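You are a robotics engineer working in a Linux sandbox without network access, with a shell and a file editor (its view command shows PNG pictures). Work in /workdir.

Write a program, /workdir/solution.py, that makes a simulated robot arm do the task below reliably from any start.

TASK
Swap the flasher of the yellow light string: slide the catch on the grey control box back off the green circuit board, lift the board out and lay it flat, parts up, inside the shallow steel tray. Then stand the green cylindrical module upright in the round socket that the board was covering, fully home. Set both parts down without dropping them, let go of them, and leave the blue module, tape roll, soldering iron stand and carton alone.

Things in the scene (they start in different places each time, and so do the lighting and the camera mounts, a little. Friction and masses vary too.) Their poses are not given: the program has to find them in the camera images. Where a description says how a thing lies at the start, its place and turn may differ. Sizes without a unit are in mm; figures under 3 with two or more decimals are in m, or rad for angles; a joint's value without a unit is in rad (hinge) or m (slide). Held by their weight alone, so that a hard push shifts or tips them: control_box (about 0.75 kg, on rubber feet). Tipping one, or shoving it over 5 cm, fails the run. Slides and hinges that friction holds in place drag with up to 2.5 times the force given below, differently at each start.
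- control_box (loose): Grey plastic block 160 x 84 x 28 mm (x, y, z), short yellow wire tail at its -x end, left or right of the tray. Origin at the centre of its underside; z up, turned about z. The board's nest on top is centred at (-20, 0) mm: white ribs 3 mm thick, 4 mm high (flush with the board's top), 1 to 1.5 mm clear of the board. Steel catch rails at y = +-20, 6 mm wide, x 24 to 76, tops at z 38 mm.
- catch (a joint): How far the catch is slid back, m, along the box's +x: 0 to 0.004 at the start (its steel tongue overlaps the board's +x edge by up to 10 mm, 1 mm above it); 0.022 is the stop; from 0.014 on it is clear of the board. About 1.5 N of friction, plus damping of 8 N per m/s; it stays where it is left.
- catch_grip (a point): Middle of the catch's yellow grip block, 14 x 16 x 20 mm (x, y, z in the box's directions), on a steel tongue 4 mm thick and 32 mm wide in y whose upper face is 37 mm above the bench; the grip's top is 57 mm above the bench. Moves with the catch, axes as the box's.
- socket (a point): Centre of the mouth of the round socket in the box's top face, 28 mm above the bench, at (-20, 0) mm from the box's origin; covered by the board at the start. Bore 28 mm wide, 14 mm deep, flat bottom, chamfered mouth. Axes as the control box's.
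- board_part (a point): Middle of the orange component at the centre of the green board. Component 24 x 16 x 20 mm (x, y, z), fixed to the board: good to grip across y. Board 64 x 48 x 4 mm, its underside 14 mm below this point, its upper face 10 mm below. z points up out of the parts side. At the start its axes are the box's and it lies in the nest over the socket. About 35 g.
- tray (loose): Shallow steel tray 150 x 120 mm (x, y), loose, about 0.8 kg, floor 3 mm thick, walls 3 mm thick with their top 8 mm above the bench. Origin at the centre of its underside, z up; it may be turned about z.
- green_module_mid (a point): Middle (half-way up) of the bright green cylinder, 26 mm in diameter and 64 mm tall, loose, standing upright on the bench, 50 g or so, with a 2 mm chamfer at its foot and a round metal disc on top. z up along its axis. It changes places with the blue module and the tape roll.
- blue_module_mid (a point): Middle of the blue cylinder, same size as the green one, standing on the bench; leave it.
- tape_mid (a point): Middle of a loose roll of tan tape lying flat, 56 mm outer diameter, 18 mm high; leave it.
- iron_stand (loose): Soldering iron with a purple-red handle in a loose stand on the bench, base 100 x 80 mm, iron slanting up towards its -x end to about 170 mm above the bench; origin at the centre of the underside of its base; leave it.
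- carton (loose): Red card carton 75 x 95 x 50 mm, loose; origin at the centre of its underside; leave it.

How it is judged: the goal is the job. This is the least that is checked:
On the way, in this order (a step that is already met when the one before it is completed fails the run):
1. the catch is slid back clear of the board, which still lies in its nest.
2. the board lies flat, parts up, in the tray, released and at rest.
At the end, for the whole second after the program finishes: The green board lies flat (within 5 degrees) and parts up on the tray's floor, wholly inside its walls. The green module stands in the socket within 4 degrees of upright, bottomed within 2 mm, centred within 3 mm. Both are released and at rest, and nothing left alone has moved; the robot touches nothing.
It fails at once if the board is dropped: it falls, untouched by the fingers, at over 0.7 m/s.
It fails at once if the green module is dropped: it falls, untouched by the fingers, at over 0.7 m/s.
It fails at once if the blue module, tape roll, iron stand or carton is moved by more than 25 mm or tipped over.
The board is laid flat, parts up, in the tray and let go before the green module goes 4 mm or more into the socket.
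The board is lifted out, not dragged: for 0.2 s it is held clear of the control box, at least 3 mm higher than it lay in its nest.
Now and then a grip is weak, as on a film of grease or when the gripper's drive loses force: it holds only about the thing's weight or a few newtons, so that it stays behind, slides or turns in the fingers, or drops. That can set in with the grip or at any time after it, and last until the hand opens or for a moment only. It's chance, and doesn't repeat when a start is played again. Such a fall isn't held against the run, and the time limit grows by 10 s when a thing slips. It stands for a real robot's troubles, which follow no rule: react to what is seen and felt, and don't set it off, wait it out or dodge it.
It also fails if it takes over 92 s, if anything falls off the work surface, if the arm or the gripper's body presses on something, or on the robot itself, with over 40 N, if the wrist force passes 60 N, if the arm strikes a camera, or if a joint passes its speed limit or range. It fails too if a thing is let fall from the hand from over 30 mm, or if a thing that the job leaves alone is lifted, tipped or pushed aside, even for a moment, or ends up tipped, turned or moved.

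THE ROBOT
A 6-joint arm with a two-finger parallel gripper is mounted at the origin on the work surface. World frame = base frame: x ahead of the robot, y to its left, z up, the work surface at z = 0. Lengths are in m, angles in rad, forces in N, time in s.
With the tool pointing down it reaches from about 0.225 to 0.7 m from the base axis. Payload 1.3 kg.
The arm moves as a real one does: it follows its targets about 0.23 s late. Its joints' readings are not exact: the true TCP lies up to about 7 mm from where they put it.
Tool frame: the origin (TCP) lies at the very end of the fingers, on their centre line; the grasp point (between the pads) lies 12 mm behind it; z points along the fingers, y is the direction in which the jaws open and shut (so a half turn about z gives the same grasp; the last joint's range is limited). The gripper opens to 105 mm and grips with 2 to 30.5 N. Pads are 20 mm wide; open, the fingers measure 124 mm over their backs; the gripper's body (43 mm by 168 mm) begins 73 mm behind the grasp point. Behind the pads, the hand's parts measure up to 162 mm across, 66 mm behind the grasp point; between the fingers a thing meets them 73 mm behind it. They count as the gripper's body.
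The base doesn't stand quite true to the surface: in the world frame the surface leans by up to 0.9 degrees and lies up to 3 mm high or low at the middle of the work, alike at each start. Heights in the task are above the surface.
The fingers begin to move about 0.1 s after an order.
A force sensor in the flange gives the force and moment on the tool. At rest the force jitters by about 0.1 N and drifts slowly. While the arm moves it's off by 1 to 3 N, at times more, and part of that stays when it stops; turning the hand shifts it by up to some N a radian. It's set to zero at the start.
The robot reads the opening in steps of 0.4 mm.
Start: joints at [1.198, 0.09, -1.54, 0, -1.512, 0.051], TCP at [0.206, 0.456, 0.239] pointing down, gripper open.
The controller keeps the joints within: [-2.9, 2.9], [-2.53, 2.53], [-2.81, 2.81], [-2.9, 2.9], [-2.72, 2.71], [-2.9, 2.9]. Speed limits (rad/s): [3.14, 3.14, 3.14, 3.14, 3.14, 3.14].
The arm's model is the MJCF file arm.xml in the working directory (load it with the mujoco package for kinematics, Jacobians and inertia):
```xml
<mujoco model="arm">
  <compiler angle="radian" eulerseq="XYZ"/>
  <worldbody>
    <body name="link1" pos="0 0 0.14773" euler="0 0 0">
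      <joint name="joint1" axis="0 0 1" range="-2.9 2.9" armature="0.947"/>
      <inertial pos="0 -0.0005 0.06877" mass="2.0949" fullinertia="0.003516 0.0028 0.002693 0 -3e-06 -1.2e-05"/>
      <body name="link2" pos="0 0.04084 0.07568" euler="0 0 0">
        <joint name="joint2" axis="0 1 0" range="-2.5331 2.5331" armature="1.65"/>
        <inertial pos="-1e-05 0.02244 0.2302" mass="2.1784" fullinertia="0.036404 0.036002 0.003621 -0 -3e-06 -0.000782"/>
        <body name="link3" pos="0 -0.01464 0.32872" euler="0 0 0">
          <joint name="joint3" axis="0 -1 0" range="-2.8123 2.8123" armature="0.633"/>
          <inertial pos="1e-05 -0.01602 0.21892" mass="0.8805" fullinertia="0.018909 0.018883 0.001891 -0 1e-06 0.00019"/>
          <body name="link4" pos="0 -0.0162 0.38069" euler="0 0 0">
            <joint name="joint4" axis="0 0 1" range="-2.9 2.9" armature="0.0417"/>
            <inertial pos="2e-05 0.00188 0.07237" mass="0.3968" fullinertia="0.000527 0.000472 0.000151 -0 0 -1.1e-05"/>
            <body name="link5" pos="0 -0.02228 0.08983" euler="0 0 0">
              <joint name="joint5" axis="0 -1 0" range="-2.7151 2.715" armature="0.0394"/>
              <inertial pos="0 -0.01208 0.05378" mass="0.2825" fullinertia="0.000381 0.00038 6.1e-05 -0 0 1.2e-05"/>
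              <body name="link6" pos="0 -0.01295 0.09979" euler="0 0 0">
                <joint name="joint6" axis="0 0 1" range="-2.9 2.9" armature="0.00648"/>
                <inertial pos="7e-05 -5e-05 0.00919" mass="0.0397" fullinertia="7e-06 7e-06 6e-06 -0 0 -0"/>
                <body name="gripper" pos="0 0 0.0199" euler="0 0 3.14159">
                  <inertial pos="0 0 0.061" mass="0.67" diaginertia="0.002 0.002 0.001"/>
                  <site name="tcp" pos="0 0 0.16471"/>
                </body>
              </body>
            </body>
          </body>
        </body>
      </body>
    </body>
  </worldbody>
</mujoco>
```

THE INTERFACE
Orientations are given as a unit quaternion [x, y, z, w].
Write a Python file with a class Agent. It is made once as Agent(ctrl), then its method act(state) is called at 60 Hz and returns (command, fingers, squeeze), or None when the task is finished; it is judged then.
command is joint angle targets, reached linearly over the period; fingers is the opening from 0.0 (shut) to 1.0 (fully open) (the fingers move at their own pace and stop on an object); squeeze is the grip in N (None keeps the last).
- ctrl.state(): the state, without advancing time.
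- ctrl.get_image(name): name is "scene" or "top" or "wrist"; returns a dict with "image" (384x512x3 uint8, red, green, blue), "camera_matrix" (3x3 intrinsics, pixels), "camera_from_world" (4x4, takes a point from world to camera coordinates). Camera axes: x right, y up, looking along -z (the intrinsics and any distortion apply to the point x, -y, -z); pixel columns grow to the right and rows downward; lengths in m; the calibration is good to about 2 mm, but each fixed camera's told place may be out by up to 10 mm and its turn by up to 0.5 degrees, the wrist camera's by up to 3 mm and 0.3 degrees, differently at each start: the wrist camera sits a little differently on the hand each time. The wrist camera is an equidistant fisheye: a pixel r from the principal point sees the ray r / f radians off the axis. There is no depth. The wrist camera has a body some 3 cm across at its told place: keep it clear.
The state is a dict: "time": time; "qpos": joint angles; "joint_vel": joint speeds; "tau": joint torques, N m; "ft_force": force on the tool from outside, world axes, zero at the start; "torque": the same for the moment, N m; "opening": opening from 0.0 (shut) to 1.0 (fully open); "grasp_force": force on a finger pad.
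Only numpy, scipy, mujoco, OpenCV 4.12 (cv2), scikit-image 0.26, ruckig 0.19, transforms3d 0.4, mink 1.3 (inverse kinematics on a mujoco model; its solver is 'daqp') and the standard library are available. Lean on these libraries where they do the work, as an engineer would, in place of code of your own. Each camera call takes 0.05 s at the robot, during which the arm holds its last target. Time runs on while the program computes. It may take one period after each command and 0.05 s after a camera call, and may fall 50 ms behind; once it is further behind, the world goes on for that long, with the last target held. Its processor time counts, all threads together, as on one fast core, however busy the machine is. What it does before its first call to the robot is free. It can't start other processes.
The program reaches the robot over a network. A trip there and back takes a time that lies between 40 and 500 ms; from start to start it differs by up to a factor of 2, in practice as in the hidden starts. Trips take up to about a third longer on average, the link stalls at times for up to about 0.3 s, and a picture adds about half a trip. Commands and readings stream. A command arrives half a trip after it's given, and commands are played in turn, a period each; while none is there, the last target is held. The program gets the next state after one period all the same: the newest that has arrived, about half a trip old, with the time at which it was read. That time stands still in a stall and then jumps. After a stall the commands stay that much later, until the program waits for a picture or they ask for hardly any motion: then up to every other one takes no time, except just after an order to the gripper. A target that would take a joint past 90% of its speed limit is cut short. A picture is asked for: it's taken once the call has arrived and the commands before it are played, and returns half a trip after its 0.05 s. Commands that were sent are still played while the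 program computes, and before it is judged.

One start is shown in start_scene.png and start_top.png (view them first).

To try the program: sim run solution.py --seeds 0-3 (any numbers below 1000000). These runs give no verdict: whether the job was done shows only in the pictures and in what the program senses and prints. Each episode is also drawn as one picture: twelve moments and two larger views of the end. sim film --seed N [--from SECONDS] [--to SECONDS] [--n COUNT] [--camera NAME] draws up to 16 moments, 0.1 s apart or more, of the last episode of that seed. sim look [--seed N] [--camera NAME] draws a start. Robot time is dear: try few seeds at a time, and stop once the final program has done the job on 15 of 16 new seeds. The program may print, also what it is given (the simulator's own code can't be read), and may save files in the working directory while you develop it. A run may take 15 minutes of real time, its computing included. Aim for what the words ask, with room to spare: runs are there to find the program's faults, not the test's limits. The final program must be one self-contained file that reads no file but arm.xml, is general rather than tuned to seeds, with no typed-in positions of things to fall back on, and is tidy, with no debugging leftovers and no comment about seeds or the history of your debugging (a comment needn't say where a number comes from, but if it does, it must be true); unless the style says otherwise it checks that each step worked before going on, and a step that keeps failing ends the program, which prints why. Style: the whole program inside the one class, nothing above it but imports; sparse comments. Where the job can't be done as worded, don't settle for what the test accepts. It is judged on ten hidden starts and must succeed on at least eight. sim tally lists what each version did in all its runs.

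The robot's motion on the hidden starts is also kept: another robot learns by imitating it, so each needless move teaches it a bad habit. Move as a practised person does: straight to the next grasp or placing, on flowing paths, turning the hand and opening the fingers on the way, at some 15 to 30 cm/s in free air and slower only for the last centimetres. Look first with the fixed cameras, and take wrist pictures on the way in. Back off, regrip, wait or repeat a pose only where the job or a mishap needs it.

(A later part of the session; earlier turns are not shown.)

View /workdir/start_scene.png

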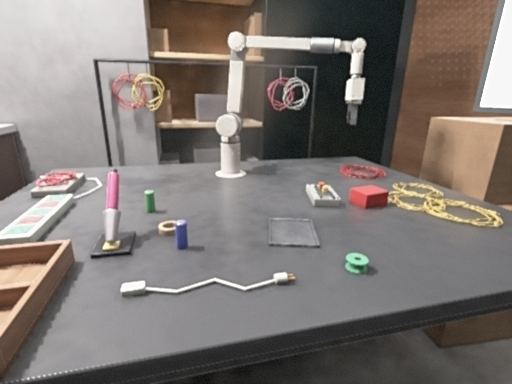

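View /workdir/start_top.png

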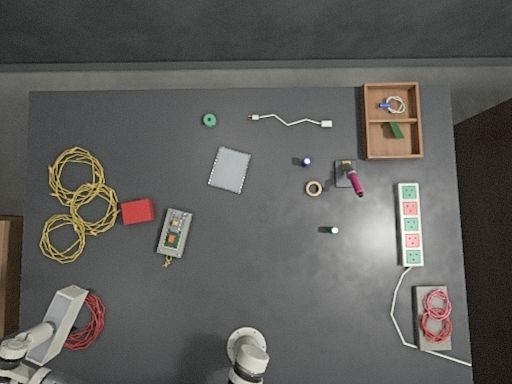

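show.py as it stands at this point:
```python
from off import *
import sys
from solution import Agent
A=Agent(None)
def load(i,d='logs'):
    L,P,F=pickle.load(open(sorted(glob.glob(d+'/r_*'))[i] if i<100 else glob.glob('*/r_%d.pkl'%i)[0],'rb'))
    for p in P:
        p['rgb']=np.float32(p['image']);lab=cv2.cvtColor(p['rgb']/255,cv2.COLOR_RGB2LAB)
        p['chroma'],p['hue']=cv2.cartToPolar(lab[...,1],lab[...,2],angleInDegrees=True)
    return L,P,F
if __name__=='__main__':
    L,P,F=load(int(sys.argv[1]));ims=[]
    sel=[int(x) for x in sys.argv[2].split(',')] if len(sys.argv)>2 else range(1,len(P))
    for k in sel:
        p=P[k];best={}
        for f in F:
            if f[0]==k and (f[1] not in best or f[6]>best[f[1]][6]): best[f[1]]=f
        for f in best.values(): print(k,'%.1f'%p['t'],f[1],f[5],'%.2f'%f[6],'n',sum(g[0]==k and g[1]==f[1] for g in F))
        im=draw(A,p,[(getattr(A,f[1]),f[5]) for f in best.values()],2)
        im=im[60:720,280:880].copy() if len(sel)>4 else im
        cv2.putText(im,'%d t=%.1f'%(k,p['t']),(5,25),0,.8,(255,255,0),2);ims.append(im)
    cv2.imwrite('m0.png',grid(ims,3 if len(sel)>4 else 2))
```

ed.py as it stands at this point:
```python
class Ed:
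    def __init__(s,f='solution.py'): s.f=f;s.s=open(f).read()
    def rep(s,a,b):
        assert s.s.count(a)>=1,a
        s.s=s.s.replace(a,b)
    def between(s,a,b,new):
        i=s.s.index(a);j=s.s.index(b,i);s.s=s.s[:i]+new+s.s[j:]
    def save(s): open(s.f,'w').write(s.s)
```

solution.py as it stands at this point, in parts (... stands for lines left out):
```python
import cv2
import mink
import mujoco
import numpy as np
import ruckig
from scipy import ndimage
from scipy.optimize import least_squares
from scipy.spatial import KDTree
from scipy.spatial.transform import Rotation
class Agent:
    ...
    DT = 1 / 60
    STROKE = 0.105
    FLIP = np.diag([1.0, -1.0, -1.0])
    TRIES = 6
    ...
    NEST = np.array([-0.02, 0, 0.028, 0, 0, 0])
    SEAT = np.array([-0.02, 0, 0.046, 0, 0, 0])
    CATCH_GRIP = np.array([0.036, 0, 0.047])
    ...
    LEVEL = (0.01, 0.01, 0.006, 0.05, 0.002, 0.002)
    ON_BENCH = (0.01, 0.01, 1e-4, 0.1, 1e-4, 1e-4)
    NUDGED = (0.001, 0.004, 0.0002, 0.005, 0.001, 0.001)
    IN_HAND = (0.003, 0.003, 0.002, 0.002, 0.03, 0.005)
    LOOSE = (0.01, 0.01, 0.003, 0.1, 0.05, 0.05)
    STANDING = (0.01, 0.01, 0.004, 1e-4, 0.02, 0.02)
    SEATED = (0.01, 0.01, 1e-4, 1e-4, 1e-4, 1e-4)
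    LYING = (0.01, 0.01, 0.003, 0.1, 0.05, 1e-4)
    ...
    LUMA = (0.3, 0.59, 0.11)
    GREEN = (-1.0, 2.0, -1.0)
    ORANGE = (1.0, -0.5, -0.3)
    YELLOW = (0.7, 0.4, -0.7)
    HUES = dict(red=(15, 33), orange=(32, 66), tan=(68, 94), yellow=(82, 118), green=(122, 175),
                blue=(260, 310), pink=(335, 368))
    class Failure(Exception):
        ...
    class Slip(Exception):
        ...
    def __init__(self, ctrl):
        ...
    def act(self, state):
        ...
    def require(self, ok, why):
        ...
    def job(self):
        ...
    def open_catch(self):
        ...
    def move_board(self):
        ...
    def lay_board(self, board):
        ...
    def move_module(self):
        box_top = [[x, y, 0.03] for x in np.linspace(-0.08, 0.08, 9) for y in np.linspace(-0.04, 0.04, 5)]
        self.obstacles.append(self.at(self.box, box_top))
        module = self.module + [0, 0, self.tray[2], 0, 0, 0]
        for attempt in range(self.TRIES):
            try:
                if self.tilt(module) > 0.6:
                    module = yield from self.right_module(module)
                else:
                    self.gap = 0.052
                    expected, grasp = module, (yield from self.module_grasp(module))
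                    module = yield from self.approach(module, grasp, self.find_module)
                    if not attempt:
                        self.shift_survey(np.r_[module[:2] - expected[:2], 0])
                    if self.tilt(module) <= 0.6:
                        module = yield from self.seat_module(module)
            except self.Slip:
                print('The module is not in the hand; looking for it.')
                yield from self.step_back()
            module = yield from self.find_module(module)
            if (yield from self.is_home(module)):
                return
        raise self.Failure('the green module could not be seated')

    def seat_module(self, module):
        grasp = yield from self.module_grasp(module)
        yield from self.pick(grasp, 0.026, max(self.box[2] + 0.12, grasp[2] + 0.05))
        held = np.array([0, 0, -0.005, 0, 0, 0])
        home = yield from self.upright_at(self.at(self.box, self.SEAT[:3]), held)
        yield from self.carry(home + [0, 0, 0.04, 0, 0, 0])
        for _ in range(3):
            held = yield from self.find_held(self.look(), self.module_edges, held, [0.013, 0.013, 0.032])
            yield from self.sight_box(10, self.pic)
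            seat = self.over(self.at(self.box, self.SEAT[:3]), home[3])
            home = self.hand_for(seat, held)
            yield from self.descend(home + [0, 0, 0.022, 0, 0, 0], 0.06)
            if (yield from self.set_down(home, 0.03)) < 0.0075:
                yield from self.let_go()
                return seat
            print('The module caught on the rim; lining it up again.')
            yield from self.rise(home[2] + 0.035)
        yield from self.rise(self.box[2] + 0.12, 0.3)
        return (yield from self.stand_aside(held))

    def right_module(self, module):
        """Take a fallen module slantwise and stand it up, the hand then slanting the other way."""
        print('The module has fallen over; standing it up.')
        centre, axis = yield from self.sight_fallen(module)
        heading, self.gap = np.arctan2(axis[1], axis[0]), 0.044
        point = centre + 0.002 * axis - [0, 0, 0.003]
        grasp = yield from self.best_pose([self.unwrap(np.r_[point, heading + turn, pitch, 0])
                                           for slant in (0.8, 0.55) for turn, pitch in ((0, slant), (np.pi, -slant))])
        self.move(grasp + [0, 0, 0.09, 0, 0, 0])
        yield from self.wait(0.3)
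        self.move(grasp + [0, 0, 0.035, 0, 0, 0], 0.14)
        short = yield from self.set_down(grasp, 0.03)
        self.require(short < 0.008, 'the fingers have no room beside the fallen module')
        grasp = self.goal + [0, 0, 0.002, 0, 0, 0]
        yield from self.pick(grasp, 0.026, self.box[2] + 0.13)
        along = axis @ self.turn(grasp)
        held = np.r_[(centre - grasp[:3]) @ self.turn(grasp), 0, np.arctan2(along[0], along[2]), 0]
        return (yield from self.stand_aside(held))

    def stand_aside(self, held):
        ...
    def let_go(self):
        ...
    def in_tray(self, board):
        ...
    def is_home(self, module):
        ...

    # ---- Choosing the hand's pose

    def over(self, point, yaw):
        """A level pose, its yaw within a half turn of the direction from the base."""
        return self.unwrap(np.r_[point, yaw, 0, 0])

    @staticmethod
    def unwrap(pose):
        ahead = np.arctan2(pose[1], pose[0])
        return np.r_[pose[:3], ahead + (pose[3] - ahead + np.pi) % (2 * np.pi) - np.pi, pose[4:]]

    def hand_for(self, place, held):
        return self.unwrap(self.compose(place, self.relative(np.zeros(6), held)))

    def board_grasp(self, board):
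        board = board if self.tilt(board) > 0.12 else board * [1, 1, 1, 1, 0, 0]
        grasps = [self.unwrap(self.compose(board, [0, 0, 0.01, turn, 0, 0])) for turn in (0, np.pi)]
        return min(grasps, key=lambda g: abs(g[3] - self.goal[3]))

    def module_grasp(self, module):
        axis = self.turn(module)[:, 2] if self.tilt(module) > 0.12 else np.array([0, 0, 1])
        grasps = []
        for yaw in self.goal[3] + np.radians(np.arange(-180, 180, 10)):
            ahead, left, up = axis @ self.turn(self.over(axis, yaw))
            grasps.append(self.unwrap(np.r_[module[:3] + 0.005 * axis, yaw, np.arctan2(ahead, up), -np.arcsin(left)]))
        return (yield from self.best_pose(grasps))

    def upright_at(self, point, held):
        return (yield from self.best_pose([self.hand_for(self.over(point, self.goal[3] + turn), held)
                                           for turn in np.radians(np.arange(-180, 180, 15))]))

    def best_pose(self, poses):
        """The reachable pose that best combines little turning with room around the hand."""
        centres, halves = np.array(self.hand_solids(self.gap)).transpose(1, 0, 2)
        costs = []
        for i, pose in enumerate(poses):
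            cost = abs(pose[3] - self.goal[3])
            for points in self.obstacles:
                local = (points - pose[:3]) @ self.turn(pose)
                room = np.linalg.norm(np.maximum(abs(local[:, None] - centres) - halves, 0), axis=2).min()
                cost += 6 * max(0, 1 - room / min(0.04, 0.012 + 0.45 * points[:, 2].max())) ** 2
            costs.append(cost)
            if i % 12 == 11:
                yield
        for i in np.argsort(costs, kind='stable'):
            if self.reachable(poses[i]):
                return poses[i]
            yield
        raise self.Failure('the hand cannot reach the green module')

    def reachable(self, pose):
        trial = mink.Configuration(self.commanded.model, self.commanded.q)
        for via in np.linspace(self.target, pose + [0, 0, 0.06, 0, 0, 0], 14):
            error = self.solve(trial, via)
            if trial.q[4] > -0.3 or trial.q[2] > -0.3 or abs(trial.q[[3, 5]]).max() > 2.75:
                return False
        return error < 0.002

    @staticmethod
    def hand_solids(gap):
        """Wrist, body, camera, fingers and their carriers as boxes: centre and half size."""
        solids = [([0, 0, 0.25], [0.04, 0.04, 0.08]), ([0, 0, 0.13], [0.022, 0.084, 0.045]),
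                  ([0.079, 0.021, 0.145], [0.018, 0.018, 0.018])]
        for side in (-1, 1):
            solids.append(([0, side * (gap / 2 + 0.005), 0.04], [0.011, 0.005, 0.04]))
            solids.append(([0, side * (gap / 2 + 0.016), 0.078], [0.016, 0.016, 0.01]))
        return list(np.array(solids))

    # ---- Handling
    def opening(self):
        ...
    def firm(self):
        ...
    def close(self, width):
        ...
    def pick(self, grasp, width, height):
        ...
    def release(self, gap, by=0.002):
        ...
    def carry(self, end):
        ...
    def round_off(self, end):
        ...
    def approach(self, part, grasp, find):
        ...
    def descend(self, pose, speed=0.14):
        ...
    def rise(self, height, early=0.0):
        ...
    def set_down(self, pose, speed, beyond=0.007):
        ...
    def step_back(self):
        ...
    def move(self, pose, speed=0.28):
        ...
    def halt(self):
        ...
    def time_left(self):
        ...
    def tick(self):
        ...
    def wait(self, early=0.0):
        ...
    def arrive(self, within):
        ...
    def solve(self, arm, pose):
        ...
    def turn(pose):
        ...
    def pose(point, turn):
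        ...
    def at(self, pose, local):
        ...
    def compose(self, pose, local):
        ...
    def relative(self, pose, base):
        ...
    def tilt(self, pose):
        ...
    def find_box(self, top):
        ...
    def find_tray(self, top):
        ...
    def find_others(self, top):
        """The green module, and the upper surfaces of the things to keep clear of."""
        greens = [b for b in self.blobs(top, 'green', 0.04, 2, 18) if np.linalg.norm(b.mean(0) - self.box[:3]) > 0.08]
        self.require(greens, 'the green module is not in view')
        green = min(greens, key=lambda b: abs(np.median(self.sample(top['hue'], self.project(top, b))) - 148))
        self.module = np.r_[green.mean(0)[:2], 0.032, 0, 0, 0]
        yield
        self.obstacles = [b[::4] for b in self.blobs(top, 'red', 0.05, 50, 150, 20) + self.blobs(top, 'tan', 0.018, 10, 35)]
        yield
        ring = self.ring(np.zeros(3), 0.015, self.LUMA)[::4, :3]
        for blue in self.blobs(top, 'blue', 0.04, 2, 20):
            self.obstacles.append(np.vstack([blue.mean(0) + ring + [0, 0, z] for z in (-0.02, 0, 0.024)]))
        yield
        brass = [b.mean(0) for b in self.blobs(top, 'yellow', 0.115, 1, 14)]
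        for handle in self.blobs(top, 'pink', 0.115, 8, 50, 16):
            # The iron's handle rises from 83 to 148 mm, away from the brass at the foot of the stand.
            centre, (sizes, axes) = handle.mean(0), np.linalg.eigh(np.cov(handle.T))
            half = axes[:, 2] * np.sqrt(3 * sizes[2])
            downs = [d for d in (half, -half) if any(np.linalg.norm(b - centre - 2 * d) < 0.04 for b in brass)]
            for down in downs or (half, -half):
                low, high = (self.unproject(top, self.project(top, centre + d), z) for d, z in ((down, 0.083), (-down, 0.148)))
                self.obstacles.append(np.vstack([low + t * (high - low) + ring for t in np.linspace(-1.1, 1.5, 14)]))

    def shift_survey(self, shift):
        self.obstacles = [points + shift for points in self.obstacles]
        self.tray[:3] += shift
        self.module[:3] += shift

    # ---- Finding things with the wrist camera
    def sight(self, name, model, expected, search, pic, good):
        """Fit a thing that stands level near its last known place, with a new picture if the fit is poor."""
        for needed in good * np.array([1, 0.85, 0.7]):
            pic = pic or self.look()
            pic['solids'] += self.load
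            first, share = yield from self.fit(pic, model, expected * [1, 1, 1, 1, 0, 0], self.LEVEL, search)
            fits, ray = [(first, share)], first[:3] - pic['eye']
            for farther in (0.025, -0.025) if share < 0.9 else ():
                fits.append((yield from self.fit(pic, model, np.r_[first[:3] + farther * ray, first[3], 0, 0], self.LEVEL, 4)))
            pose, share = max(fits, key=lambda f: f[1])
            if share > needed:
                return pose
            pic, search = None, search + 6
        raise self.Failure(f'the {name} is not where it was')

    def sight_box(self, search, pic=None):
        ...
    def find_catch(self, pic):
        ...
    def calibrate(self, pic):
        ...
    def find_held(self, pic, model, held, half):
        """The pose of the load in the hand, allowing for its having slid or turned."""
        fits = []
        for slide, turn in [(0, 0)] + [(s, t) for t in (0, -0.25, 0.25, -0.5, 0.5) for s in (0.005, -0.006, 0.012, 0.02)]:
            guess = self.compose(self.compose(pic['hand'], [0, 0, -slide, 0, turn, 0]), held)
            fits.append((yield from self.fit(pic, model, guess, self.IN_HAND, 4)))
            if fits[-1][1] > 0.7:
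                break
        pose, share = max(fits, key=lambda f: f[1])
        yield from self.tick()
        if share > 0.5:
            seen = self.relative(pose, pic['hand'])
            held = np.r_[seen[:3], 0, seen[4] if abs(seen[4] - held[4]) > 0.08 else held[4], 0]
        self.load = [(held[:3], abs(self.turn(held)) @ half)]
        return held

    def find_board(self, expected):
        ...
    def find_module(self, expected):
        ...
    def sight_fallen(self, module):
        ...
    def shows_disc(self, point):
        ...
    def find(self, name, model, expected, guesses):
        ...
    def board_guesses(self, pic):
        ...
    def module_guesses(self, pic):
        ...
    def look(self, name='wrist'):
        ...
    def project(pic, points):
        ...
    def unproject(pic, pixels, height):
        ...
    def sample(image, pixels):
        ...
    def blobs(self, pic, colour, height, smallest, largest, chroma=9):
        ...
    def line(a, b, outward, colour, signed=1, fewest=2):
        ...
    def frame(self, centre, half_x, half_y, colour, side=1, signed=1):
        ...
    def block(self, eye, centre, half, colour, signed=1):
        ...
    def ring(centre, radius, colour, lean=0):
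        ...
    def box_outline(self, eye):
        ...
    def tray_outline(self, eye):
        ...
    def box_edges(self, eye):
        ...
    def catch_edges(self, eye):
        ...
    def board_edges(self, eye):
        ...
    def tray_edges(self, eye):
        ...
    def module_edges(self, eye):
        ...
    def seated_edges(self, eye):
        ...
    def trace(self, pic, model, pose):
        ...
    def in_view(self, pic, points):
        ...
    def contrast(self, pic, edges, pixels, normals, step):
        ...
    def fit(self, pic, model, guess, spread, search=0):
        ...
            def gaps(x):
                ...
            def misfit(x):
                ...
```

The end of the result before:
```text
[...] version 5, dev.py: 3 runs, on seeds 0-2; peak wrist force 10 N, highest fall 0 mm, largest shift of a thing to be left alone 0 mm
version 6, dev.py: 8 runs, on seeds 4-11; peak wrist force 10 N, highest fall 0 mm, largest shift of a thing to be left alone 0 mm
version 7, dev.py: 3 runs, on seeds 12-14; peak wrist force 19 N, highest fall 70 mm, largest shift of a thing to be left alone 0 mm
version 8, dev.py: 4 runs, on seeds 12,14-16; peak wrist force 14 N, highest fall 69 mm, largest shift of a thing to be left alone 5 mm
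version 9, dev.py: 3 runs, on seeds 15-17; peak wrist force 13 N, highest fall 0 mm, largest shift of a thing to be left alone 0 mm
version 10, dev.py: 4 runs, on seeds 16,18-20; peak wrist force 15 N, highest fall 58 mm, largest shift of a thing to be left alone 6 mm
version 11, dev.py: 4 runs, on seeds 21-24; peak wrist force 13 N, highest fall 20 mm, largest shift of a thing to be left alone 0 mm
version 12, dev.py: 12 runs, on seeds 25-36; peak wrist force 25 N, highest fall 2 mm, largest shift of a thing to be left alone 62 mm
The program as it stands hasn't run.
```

```bash
cd /workdir && ls pics | tail -30; python - <<'E'
from show import *
L,P,F=load(150962)
for k,p in enumerate(P): print(k,p['t'],p['fisheye'],p.get('hand'))
im=P[0]['image'];cv2.imwrite('m0.png',cv2.resize(im,None,fx=2.5,fy=2.5,interpolation=cv2.INTER_CUBIC)[...,::-1])
E
cat off.py
```

View /workdir/pics/part_1_35.png

```text
film_47_15.png
film_47_16.png
film_47_17.png
film_51_16.png
film_51_18.png
film_51_19.png
film_51_20.png
film_55_21.png
film_55_22.png
film_55_23.png
film_55_24.png
film_67_25.png
film_67_26.png
film_67_27.png
film_67_28.png
film_67_29.png
film_67_30.png
film_67_31.png
film_67_32.png
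film_67_33.png
film_67_34.png
film_67_35.png
film_67_36.png
look_1.png
look_2.png
look_3.png
look_4.png
look_5.png
part_0_10.png
part_1_35.png
0 0.0 False None
1 2.8167 True [ 0.6367  0.152   0.1113  0.4154 -0.0015 -0.0001]
2 4.7833 True [ 0.6545  0.1556  0.0423  0.4149 -0.0012 -0.0007]
3 8.7667 True [ 0.5082 -0.0952  0.0715  0.4138 -0.0019 -0.0009]
4 11.1667 True [ 0.5122 -0.0981  0.0532  0.4163  0.0052  0.0032]
5 12.6 True [ 0.5346 -0.2916  0.102   0.4144 -0.0027 -0.0034]
6 16.55 True [ 0.5848  0.1166  0.1083  0.4186 -0.0024 -0.0001]
7 19.3 True [ 0.5823  0.1249  0.1031  0.4163 -0.0015 -0.0005]
import pickle,glob,cv2,numpy as np,time,mujoco
np.set_printoptions(precision=4,suppress=True,linewidth=200)
def run(g):
    try:
        while True: next(g)
    except StopIteration as e: return e.value
def draw(A,pic,items,k=2):
    im=cv2.resize(pic['image'],None,fx=k,fy=k,interpolation=cv2.INTER_CUBIC)
    for model,pose in items:
        e,px,n=A.trace(pic,model,pose)
        for p in px: cv2.circle(im,tuple(np.rint(((p+.5)*k-.5)*4).astype(int)),3,(255,0,255) ,-1,cv2.LINE_AA,2)
    return im
def grid(ims,n):
    ims=list(ims)
    while len(ims)%n: ims.append(ims[0]*0)
    return np.vstack([np.hstack(ims[i:i+n]) for i in range(0,len(ims),n)])[...,::-1]
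```

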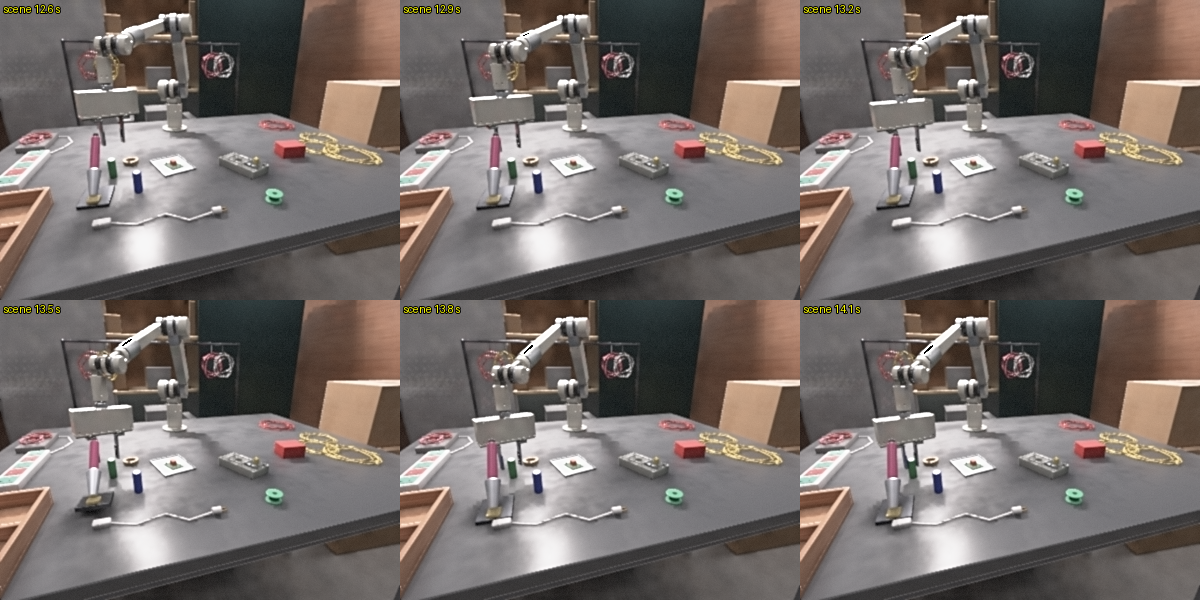

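```bash
cd /workdir && python - <<'E'
from show import *
L,P,F=load(150962)
a=cv2.resize(P[0]['image'][120:260,270:420],None,fx=5,fy=5,interpolation=cv2.INTER_CUBIC)
b=cv2.resize(P[5]['image'],None,fx=2,fy=2,interpolation=cv2.INTER_CUBIC)
c=cv2.resize(P[4]['image'],None,fx=2,fy=2,interpolation=cv2.INTER_CUBIC)
cv2.imwrite('m1.png',np.hstack([b,c])[...,::-1])
print(P[0]['eye'],P[0]['camera_matrix'])
D=[pickle.load(open(f,'rb')) for f in sorted(glob.glob('data/g_*.pkl'))]
print(np.linalg.inv(D[0]['scene']['camera_from_world'])[:3,3],D[0]['scene']['camera_matrix'])
E
```

View /workdir/m0.png

View /workdir/m1.png

```text
[ 0.443  -0.0401  1.1976] [[328.3497   0.     254.0112]
 [  0.     328.3497 191.1635]
 [  0.       0.       1.    ]]
[ 1.2565 -0.2469  0.3187] [[291.899    0.     252.501 ]
 [  0.     291.899  191.7715]
 [  0.       0.       1.    ]]
```

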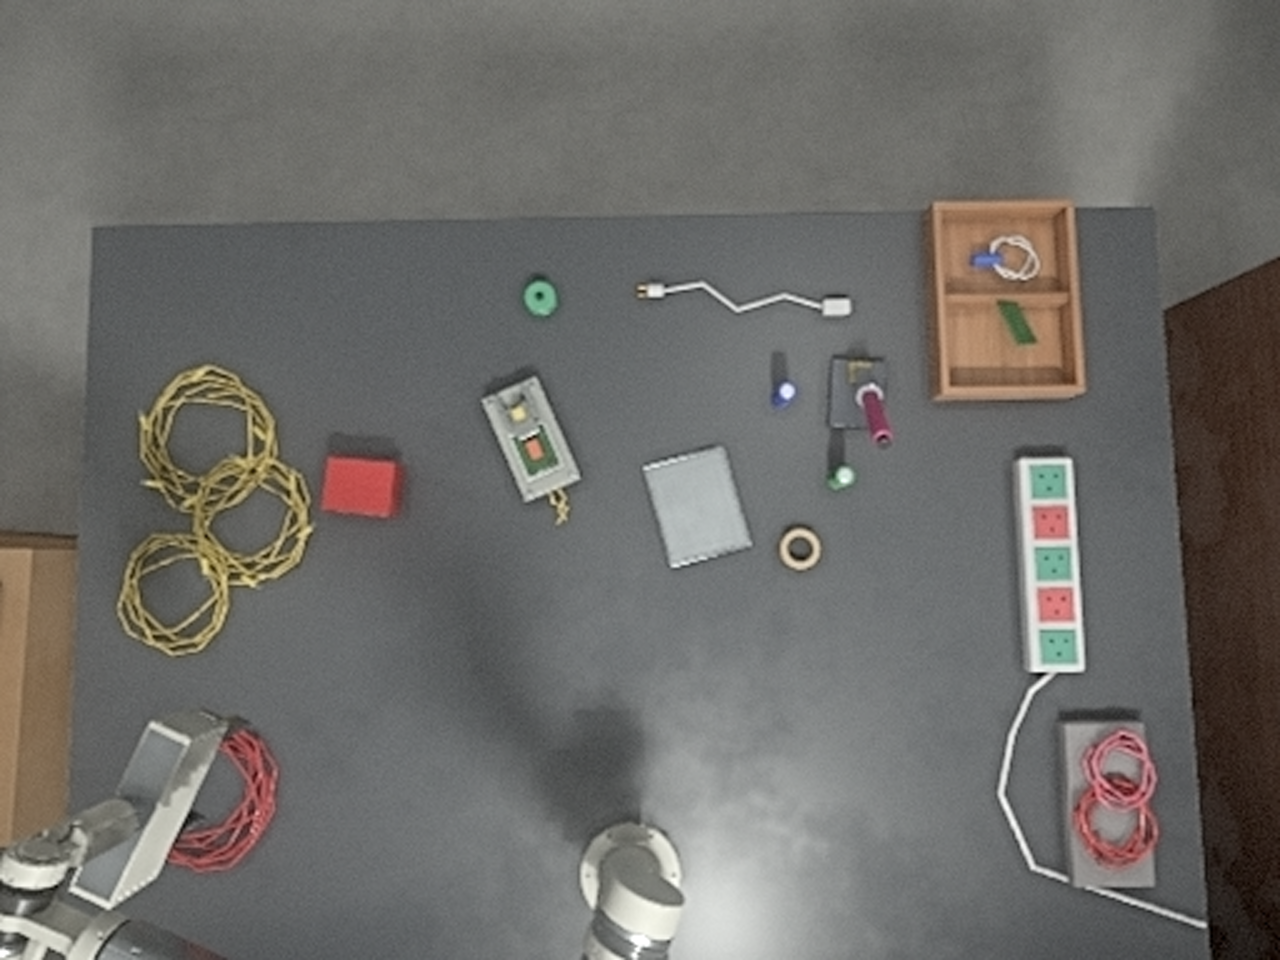

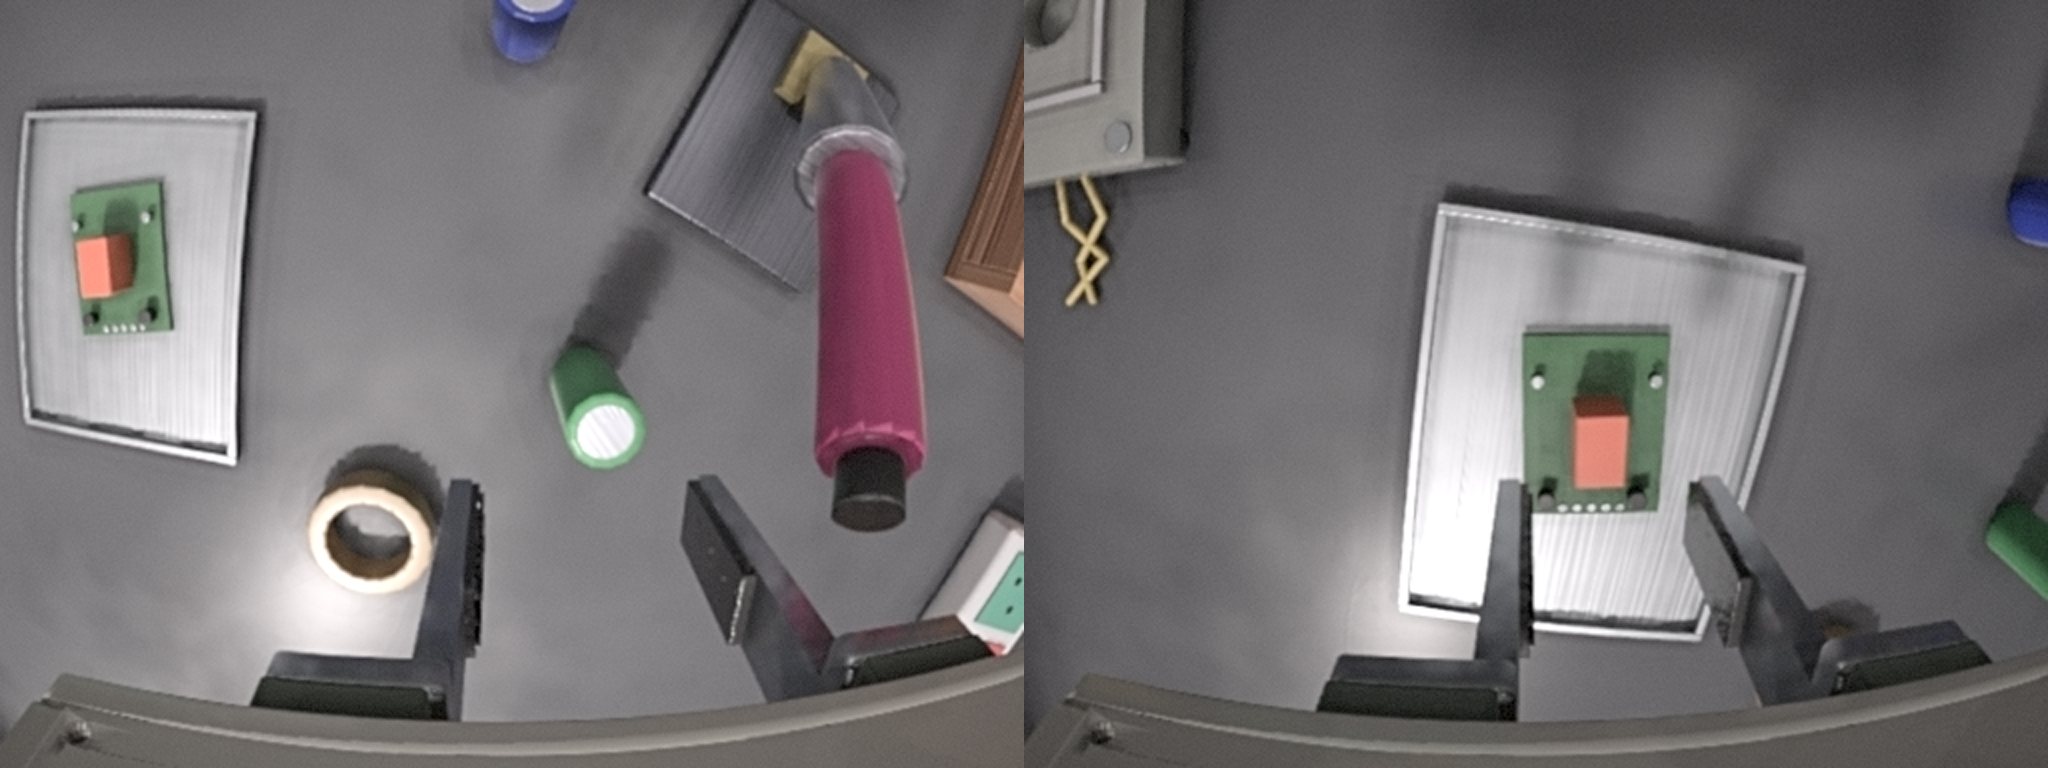

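```bash
cd /workdir && cat > t17.py <<'E'
from show import *
from scipy.optimize import least_squares
L,P,F=load(150962)
top,w=P[0],P[5]
sh=None
A.box=None
run(A.find_box(top));run(A.find_tray(top));run(A.find_others(top))
m=[f for f in F if f[0]==5][0][5];print('module top',A.module,'wrist',m)
shift=np.r_[m[:2]-A.module[:2],0]
def tri(pt,pw):
    r=least_squares(lambda x:np.r_[A.project(top,x-shift)-pt,(A.project(w,x)-pw)],[.6,-.33,.12]);return r.x,r.fun
for n,pt,pw in(('low',(869,394),(855,168)),('high',(882,435),(870,452)),('cap',(884,440),(869,512))):
    x,f=tri((np.array(pt)+.5)/2.5-.5,(np.array(pw)+.5)/2-.5);print(n,x,f,'mm/px2',np.linalg.norm(x-w['eye'])/w['camera_matrix'][0,0]/2*1000)
print(A.obstacles[-1].reshape(14,-1,3).mean(1)+shift)
D=[pickle.load(open(f,'rb')) for f in sorted(glob.glob('data/g_*.pkl'))]
class C:
    def get_image(s,n): return dict(d[n])
A.ctrl=C()
tops=[]
for d in D: tops.append(A.look('top'))
for f in sorted(glob.glob('logs/r_*')): tops.append(load(int(f[7:-4]))[1][0])
for top in tops:
    run(A.find_box(top));run(A.find_tray(top));run(A.find_others(top))
    ir=[o for o in A.obstacles if o[:,2].max()>.12]
    c=ir[0].reshape(14,-1,3).mean(1);tip=c[12]
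    print(len(ir),'foot',c[0,:2].round(2),'tip',tip[:2].round(2),'len',np.linalg.norm((c[13]-c[0])[:2]).round(3),'mod',A.module[:2].round(2),'tray',A.tray[:2].round(2),'box',A.box[:2].round(2),'d',[int(1000*np.hypot(*(p[:2]-tip[:2]))) for p in (A.module,A.tray,A.box)])
E
python t17.py
```

```text
module top [ 0.5421 -0.3036  0.032   0.      0.      0.    ] wrist [ 0.541  -0.302   0.0216  0.      0.0169  0.0073]
low [ 0.6624 -0.3523  0.0304] [ 0.2767  0.5994  0.0173 -0.1358] mm/px2 0.3873608245497235
high [ 0.5829 -0.3352  0.1313] [-1.113   2.4673  0.3307 -0.186 ] mm/px2 0.23060276166853283
cap [ 0.5737 -0.3325  0.1446] [-1.5136  2.7713  0.3792 -0.1697] mm/px2 0.21434793745753197
[[ 0.7288 -0.3414  0.0115]
 [ 0.715  -0.3408  0.0245]
 [ 0.7012 -0.3401  0.0375]
 [ 0.6874 -0.3395  0.0505]
 [ 0.6736 -0.3389  0.0635]
 [ 0.6598 -0.3383  0.0765]
 [ 0.646  -0.3377  0.0895]
 [ 0.6321 -0.337   0.1025]
 [ 0.6183 -0.3364  0.1155]
 [ 0.6045 -0.3358  0.1285]
 [ 0.5907 -0.3352  0.1415]
 [ 0.5769 -0.3346  0.1545]
 [ 0.5631 -0.334   0.1675]
 [ 0.5493 -0.3333  0.1805]]
1 foot [ 0.68 -0.39] tip [ 0.51 -0.36] len 0.187 mod [ 0.58 -0.29] tray [0.63 0.01] box [0.62 0.25] d [105, 390, 621]
1 foot [ 0.66 -0.31] tip [ 0.49 -0.36] len 0.192 mod [ 0.53 -0.27] tray [0.57 0.32] box [ 0.53 -0.  ] d [103, 691, 362]
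1 foot [ 0.59 -0.43] tip [ 0.42 -0.39] len 0.195 mod [ 0.61 -0.32] tray [ 0.48 -0.11] box [0.59 0.12] d [202, 281, 534]
1 foot [ 0.7  -0.39] tip [ 0.53 -0.43] len 0.187 mod [ 0.38 -0.24] tray [ 0.58 -0.01] box [0.57 0.2 ] d [247, 425, 633]
1 foot [ 0.62 -0.42] tip [ 0.46 -0.39] len 0.184 mod [ 0.54 -0.23] tray [0.5  0.32] box [0.63 0.04] d [177, 713, 468]
1 foot [ 0.66 -0.41] tip [ 0.49 -0.38] len 0.192 mod [ 0.52 -0.24] tray [ 0.62 -0.13] box [0.61 0.25] d [146, 281, 639]
1 foot [ 0.61 -0.37] tip [ 0.45 -0.42] len 0.186 mod [ 0.47 -0.23] tray [0.49 0.26] box [0.6  0.11] d [192, 680, 544]
1 foot [ 0.67 -0.39] tip [ 0.5  -0.39] len 0.184 mod [ 0.44 -0.27] tray [0.51 0.14] box [ 0.49 -0.08] d [132, 523, 306]
1 foot [ 0.73 -0.36] tip [ 0.56 -0.4 ] len 0.195 mod [ 0.61 -0.25] tray [ 0.67 -0.09] box [0.66 0.13] d [159, 329, 536]
1 foot [ 0.63 -0.36] tip [ 0.47 -0.43] len 0.193 mod [ 0.51 -0.15] tray [0.62 0.08] box [0.45 0.26] d [282, 528, 690]
1 foot [ 0.62 -0.42] tip [ 0.45 -0.44] len 0.189 mod [ 0.62 -0.22] tray [0.53 0.24] box [ 0.66 -0.07] d [282, 686, 429]
1 foot [ 0.63 -0.39] tip [ 0.47 -0.49] len 0.193 mod [ 0.54 -0.34] tray [0.64 0.22] box [0.51 0.08] d [161, 722, 563]
1 foot [ 0.71 -0.39] tip [ 0.53 -0.36] len 0.19 mod [ 0.49 -0.19] tray [0.55 0.01] box [0.47 0.28] d [174, 375, 647]
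1 foot [ 0.62 -0.39] tip [ 0.45 -0.36] len 0.19 mod [ 0.55 -0.28] tray [ 0.52 -0.03] box [0.66 0.17] d [130, 334, 570]
1 foot [ 0.73 -0.4 ] tip [ 0.56 -0.38] len 0.189 mod [ 0.54 -0.2 ] tray [0.48 0.  ] box [0.5  0.18] d [183, 395, 572]
1 foot [ 0.6 -0.4] tip [ 0.43 -0.45] len 0.189 mod [ 0.62 -0.33] tray [ 0.59 -0.15] box [0.46 0.25] d [227, 346, 698]
1 foot [ 0.6  -0.34] tip [ 0.42 -0.37] len 0.195 mod [ 0.52 -0.16] tray [ 0.69 -0.06] box [0.49 0.15] d [233, 414, 528]
1 foot [ 0.69 -0.39] tip [ 0.52 -0.39] len 0.188 mod [ 0.38 -0.26] tray [0.56 0.24] box [0.49 0.08] d [183, 621, 461]
1 foot [ 0.67 -0.35] tip [ 0.52 -0.43] len 0.183 mod [ 0.54 -0.21] tray [0.44 0.09] box [0.48 0.27] d [215, 519, 701]
1 foot [ 0.6  -0.37] tip [ 0.43 -0.39] len 0.187 mod [ 0.42 -0.23] tray [ 0.49 -0.12] box [0.48 0.15] d [157, 283, 542]
1 foot [ 0.67 -0.41] tip [ 0.51 -0.37] len 0.184 mod [ 0.64 -0.31] tray [0.57 0.  ] box [0.46 0.31] d [142, 380, 682]
1 foot [ 0.65 -0.34] tip [ 0.47 -0.36] len 0.198 mod [ 0.67 -0.25] tray [0.56 0.32] box [0.69 0.04] d [227, 677, 454]
1 foot [ 0.65 -0.37] tip [ 0.47 -0.41] len 0.194 mod [ 0.59 -0.18] tray [ 0.66 -0.05] box [0.59 0.11] d [256, 400, 536]
1 foot [ 0.58 -0.36] tip [ 0.4  -0.35] len 0.194 mod [ 0.53 -0.27] tray [0.55 0.28] box [0.63 0.06] d [143, 637, 462]
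1 foot [ 0.65 -0.35] tip [ 0.48 -0.39] len 0.188 mod [ 0.68 -0.1 ] tray [0.6 0.3] box [0.5  0.11] d [350, 703, 505]
1 foot [ 0.65 -0.38] tip [ 0.48 -0.38] len 0.186 mod [ 0.46 -0.2 ] tray [0.48 0.29] box [0.56 0.03] d [182, 669, 410]
1 foot [ 0.63 -0.38] tip [ 0.48 -0.47] len 0.195 mod [ 0.49 -0.28] tray [0.65 0.05] box [0.58 0.26] d [190, 551, 734]
1 foot [ 0.56 -0.4 ] tip [ 0.39 -0.41] len 0.191 mod [ 0.39 -0.21] tray [0.64 0.17] box [ 0.5  -0.12] d [201, 639, 312]
1 foot [ 0.73 -0.37] tip [ 0.56 -0.4 ] len 0.184 mod [ 0.55 -0.23] tray [ 0.57 -0.09] box [0.52 0.18] d [166, 305, 579]
1 foot [ 0.57 -0.42] tip [ 0.41 -0.36] len 0.189 mod [ 0.54 -0.11] tray [0.55 0.2 ] box [0.56 0.02] d [285, 575, 403]
1 foot [ 0.72 -0.39] tip [ 0.55 -0.38] len 0.186 mod [ 0.63 -0.29] tray [0.62 0.21] box [ 0.56 -0.08] d [118, 594, 293]
1 foot [ 0.72 -0.36] tip [ 0.54 -0.39] len 0.191 mod [ 0.46 -0.29] tray [0.45 0.06] box [0.51 0.29] d [128, 460, 681]
1 foot [ 0.57 -0.43] tip [ 0.41 -0.36] len 0.188 mod [ 0.55 -0.22] tray [0.45 0.29] box [ 0.48 -0.  ] d [199, 650, 364]
1 foot [ 0.62 -0.43] tip [ 0.44 -0.45] len 0.196 mod [ 0.68 -0.18] tray [ 0.67 -0.01] box [0.61 0.28] d [362, 499, 751]
1 foot [ 0.73 -0.34] tip [ 0.56 -0.34] len 0.18 mod [ 0.54 -0.3 ] tray [ 0.51 -0.1 ] box [0.61 0.13] d [38, 236, 471]
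1 foot [ 0.61 -0.42] tip [ 0.44 -0.39] len 0.188 mod [ 0.37 -0.21] tray [0.59 0.32] box [ 0.46 -0.11] d [190, 727, 286]
```

```bash
cd /workdir && cp solution.py old/sol_v12.py && cat > p10.py <<'E'
from ed import Ed
e=Ed()
e.rep('''        self.obstacles.append(self.at(self.box, box_top))
        module = self.module + [0, 0, self.tray[2], 0, 0, 0]
''','''        self.obstacles = [points + [0, 0, self.tray[2]] for points in self.obstacles] + [self.at(self.box, box_top)]
        module = self.module + [0, 0, self.tray[2], 0, 0, 0]
''')
e.rep('''        held = np.array([0, 0, -0.005, 0, 0, 0])
        home''','''        held = self.held_in(grasp, module[:3], self.turn(self.levelled(module))[:, 2])
        home''')
e.rep('''        along = axis @ self.turn(grasp)
        held = np.r_[(centre - grasp[:3]) @ self.turn(grasp), 0, np.arctan2(along[0], along[2]), 0]
        return (yield from self.stand_aside(held))
''','''        return (yield from self.stand_aside(self.held_in(grasp, centre, axis)))
''')
e.between('    def board_grasp','    def upright_at','''    def held_in(self, grasp, centre, axis):
        ahead, _, up = axis @ self.turn(grasp)
        return np.r_[(centre - grasp[:3]) @ self.turn(grasp), 0, np.arctan2(ahead, up), 0]

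    def levelled(self, part):
        return part if self.tilt(part) > 0.12 else part * [1, 1, 1, 1, 0, 0]

    def board_grasp(self, board):
        grasps = [self.unwrap(self.compose(self.levelled(board), [0, 0, 0.01, turn, 0, 0])) for turn in (0, np.pi)]
        return min(grasps, key=lambda g: abs(g[3] - self.goal[3]))

    def module_grasp(self, module):
        """Along the module's axis, or leaning away from the iron if that hangs over it."""
        axis, points = self.turn(self.levelled(module))[:, 2], np.vstack(self.obstacles) - module[:3]
        overhung = np.any((points[:, 2] > 0.08) & (np.hypot(*points[:, :2].T) < 0.055))
        grasps = []
        for yaw in self.goal[3] + np.radians(np.arange(-180, 180, 10)):
            ahead, left, up = axis @ self.turn(self.over(axis, yaw))
            for slant in (0, -0.28, 0.28) if overhung else (0,):
                pads = np.r_[module[:3] + 0.017 * axis, yaw, np.arctan2(ahead, up) + slant, -np.arcsin(left)]
                grasps.append(self.unwrap(np.r_[self.at(pads, [0, 0, -0.012]), pads[3:]]))
        return (yield from self.best_pose(grasps))

''')
e.between('    def best_pose','    @staticmethod\n    def hand_solids','''    def best_pose(self, poses):
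        """The reachable pose that best combines little turning with room around the hand."""
        wanted = np.array([min(0.04, 0.012 + 0.45 * points[:, 2].max()) for points in self.obstacles])
        costs = []
        for i, pose in enumerate(poses):
            room = self.room(pose)
            crowding = 6 * np.sum(np.maximum(1 - room / wanted, 0) ** 2) if room.min() > 0.003 else np.inf
            costs.append(abs(pose[3] - self.goal[3]) + crowding)
            if i % 12 == 11:
                yield
        for i in np.argsort(costs, kind='stable')[:np.isfinite(costs).sum()]:
            if self.reachable(poses[i]):
                return poses[i]
            yield
        raise self.Failure('the hand has no clear way to the place it needs for the green module')

    def room(self, pose):
        """The hand's distance from each obstacle."""
        centres, halves = np.array(self.hand_solids(self.gap)).transpose(1, 0, 2)
        local = (np.vstack(self.obstacles) - pose[:3]) @ self.turn(pose)
        distances = np.linalg.norm(np.maximum(abs(local[:, None] - centres) - halves, 0), axis=2).min(1)
        return np.minimum.reduceat(distances, np.cumsum([0] + [len(points) for points in self.obstacles[:-1]]))

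    def reachable(self, pose):
        """Whether the way across to above a pose and down to it is clear and within the joints' ranges."""
        trial, above = mink.Configuration(self.commanded.model, self.commanded.q), pose + [0, 0, 0.07, 0, 0, 0]
        for via in np.vstack([np.linspace(self.goal, above, 14)[1:], np.linspace(above, pose, 4)[1:]]):
            error = self.solve(trial, via)
            if max(trial.q[[2, 4]]) > -0.3 or abs(trial.q[[3, 5]]).max() > 2.75 or self.room(via).min() < 0.003:
                return False
        return error < 0.002

''')
e.between("        self.obstacles = [b[::4]","    def shift_survey",'''        flat = self.blobs(top, 'red', 0.05, 50, 150, 20) + self.blobs(top, 'tan', 0.018, 10, 35)
        self.obstacles = [points[::4] for points in flat]
        yield
        ring = self.ring(np.zeros(3), 0.014, self.LUMA)[::4, :3]
        for blue in self.blobs(top, 'blue', 0.04, 2, 20):
            self.obstacles.append(np.vstack([blue.mean(0) + ring + [0, 0, z] for z in (-0.02, 0, 0.024)]))
        yield
        brass = [b.mean(0) for b in self.blobs(top, 'yellow', 0.115, 1, 14)]
        for handle in self.blobs(top, 'pink', 0.115, 8, 50, 16):
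            # The iron's handle rises from 83 to 148 mm, away from the brass at the foot of the stand.
            centre, (sizes, axes) = handle.mean(0), np.linalg.eigh(np.cov(handle.T))
            half = axes[:, 2] * np.sqrt(3 * sizes[2])
            downs = [d for d in (half, -half) if any(np.linalg.norm(b - centre - 2 * d) < 0.04 for b in brass)]
            for down in downs or (half, -half):
                low = self.unproject(top, self.project(top, centre + down), 0.083)
                high = self.unproject(top, self.project(top, centre - down), 0.148)
                self.obstacles.append(np.vstack([low + t * (high - low) + ring for t in np.linspace(-1.1, 1.25, 14)]))

''')
e.rep('''                fits.append((yield from self.fit(pic, model, np.r_[first[:3] + farther * ray, first[3], 0, 0], self.LEVEL, 4)))
''','''                guess = np.r_[first[:3] + farther * ray, first[3], 0, 0]
                fits.append((yield from self.fit(pic, model, guess, self.LEVEL, 4)))
''')
e.rep('''        fits = []
        for slide, turn in [(0, 0)] + [(s, t) for t in (0, -0.25, 0.25, -0.5, 0.5) for s in (0.005, -0.006, 0.012, 0.02)]:
''','''        fits, slips = [], [(s, t) for t in (0, -0.25, 0.25, -0.5, 0.5) for s in (0.005, -0.006, 0.012, 0.02)]
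        for slide, turn in [(0, 0)] + slips:
''')
e.save()
E
python p10.py; awk 'length>120{print FILENAME": "FNR}' solution.py
cat > t18.py <<'E'
from show import *
D=[pickle.load(open(f,'rb')) for f in sorted(glob.glob('data/g_*.pkl'))]
class C:
    def get_image(s,n): return dict(d[n])
A.ctrl=C();tops=[]
for d in D: tops.append(A.look('top'))
for i in [int(f.split('_')[1][:-4]) for f in sorted(glob.glob('logs/r_*'))]: tops.append(load(i)[1][0])
def start():
    A.gap=.052;A.goal=A.target=A.over(A.tray[:3]+[0,0,.11],A.box[3]);A.commanded.update(d['st']['qpos'])
    for v in np.linspace([.205,.455,.237,1.15,0,0],A.goal,30):A.solve(A.commanded,v)
def plan(m):
    start();t=time.process_time()
    try:g=run(A.module_grasp(m))
    except A.Failure as e: print(m[:2],e);return
    print(m[:2],'turn %.2f pitch %.2f'%(g[3]-A.goal[3],g[4]),(A.room(g)*1000).round(),'path %.0f'%(1000*min(A.room(v).min() for v in np.linspace(A.goal,g+[0,0,.07,0,0,0],40))),'%.0f ms'%(1e3*(time.process_time()-t)))
for top in tops:
    run(A.find_box(top));run(A.find_tray(top));run(A.find_others(top));plan(A.module)
print('around the tip')
run(A.find_box(load(150962)[1][0]));top=load(150962)[1][0];run(A.find_tray(top));run(A.find_others(top))
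for dx,dy in((-.03,0),(-.03,.02),(-.03,-.02),(-.045,0),(-.06,0),(0,.04),(0,.06),(.03,.06),(.06,.065),(0,-.06),(-.07,.02),(-.08,0)):
    plan(np.r_[.572+dx,-.335+dy,.032,0,0,0])
E
python t18.py
```

```text
[ 0.585  -0.2875] turn 0.52 pitch 0.00 [560.  84.  95.  40.] path 48 21 ms
[ 0.529  -0.2658] turn -0.70 pitch 0.00 [ 30. 709.  36.  39.] path 47 15 ms
[ 0.6064 -0.3205] turn 0.00 pitch 0.00 [548. 720. 130.  62.  64.] path 44 19 ms
[ 0.3786 -0.2382] turn -0.00 pitch 0.00 [491.  83. 173. 172.] path 90 19 ms
[ 0.5355 -0.23  ] turn 0.00 pitch 0.00 [509.  42.  58.  68.] path 71 20 ms
[ 0.5214 -0.2374] turn 0.00 pitch 0.00 [471. 617. 714.  24. 101.  45.] path 53 20 ms
[ 0.4739 -0.226 ] turn 0.00 pitch 0.00 [487. 166. 695.  41.  79.] path 55 21 ms
[ 0.4363 -0.2679] turn 0.00 pitch 0.00 [496. 182. 100.  46.] path 53 19 ms
[ 0.6092 -0.2465] turn 0.00 pitch 0.00 [457.  55. 170.  38.] path 69 20 ms
[ 0.5118 -0.1492] turn 0.00 pitch 0.00 [374. 521.  40. 114. 152.] path 96 20 ms
[ 0.6221 -0.2163] turn 0.00 pitch 0.00 [426. 634. 838. 114.  33. 133.] path 47 22 ms
[ 0.5414 -0.3392] turn -0.35 pitch 0.00 [569.  80.  61.  35.] path 44 20 ms
[ 0.4873 -0.1936] turn 0.00 pitch 0.00 [444. 620.  35. 760. 105.  84.] path 89 21 ms
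[ 0.552  -0.2786] turn 0.17 pitch 0.00 [534.  85. 102.  37.] path 54 18 ms
[ 0.5383 -0.2026] turn -0.87 pitch 0.00 [454.  28. 726.  36.  99.] path 56 21 ms
[ 0.6231 -0.3318] turn 0.00 pitch 0.00 [571.  81. 166.  33.] path 80 20 ms
[ 0.5228 -0.1614] turn 0.00 pitch 0.00 [409.  95. 731.  29. 103.] path 52 20 ms
[ 0.3779 -0.2638] turn 0.00 pitch 0.00 [540. 705. 668.  83. 762. 148. 108.] path 85 22 ms
[ 0.5373 -0.2124] turn 0.00 pitch 0.00 [363.  65. 797.  96.  90.] path 103 21 ms
[ 0.4231 -0.2343] turn 0.00 pitch 0.00 [507. 174. 670. 104.  59.] path 66 20 ms
[ 0.6387 -0.3099] turn 0.52 pitch 0.00 [496. 175. 930.  92.  34.] path 51 20 ms
[ 0.6729 -0.2481] turn 0.00 pitch 0.00 [497. 200. 130.  48.] path 84 20 ms
[ 0.5898 -0.1811] turn 0.00 pitch 0.00 [428. 142.  34. 115.] path 52 20 ms
[ 0.526  -0.2705] turn -1.22 pitch 0.00 [590. 739. 802.  79.  37.  43.] path 43 22 ms
[ 0.6754 -0.1001] turn 0.00 pitch 0.00 [ 96. 665. 211. 183.] path 129 15 ms
[ 0.4646 -0.1953] turn 0.00 pitch 0.00 [402. 735.  53. 102.  83.] path 88 20 ms
[ 0.4923 -0.2825] turn 0.00 pitch 0.00 [538.  22. 819. 730. 106.  65.] path 85 22 ms
[ 0.3882 -0.2089] turn 0.00 pitch 0.00 [447. 197.  76. 102.] path 64 19 ms
[ 0.554 -0.231] turn -0.35 pitch 0.00 [457.  54.  33.  68.] path 54 20 ms
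[ 0.5447 -0.107 ] turn 0.00 pitch 0.00 [344.  97.  59. 183.] path 77 19 ms
[ 0.6342 -0.2911] turn 0.87 pitch 0.00 [527. 105.  41.  34.] path 43 19 ms
[ 0.459  -0.2903] turn 0.00 pitch 0.00 [561. 105. 800.  40.  54.] path 44 19 ms
[ 0.5476 -0.217 ] turn 0.00 pitch 0.00 [461.  35.  39.  95.] path 56 19 ms
[ 0.6795 -0.1811] turn 0.00 pitch 0.00 [437.  73. 711. 177. 190.] path 113 20 ms
[ 0.5421 -0.3036] turn 1.40 pitch 0.28 [504.  56.  63.  33.] path 24 30 ms
[ 0.3742 -0.2146] turn 0.00 pitch 0.00 [451. 214. 110.  95.] path 99 19 ms
around the tip
[ 0.542 -0.335] turn -0.17 pitch -0.28 [574.  71. 122.  13.] path 7 43 ms
[ 0.542 -0.315] turn -0.17 pitch -0.28 [554.  63. 113.  16.] path 6 31 ms
[ 0.542 -0.355] turn 0.00 pitch -0.28 [599.  81. 139.  12.] path 4 31 ms
[ 0.527 -0.335] turn 0.35 pitch -0.28 [595.  58. 146.  22.] path 6 31 ms
[ 0.512 -0.335] turn 0.35 pitch -0.28 [596.  50. 157.  32.] path 14 31 ms
[ 0.572 -0.295] turn 1.40 pitch 0.28 [494.  76.  49.  34.] path 26 31 ms
[ 0.572 -0.275] turn 1.05 pitch 0.28 [466.  66.  43.  43.] path 34 31 ms
[ 0.602 -0.275] turn 0.87 pitch 0.28 [466.  95.  32.  38.] path 26 30 ms
[ 0.632 -0.27 ] turn 0.70 pitch 0.00 [500. 122.  30.  30.] path 35 18 ms
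[ 0.572 -0.395] the hand has no clear way to the place it needs for the green module
[ 0.502 -0.315] turn 0.00 pitch -0.28 [562.  28. 156.  39.] path 29 31 ms
[ 0.492 -0.335] turn 0.17 pitch 0.00 [575.  40. 136.  27.] path 19 18 ms
```

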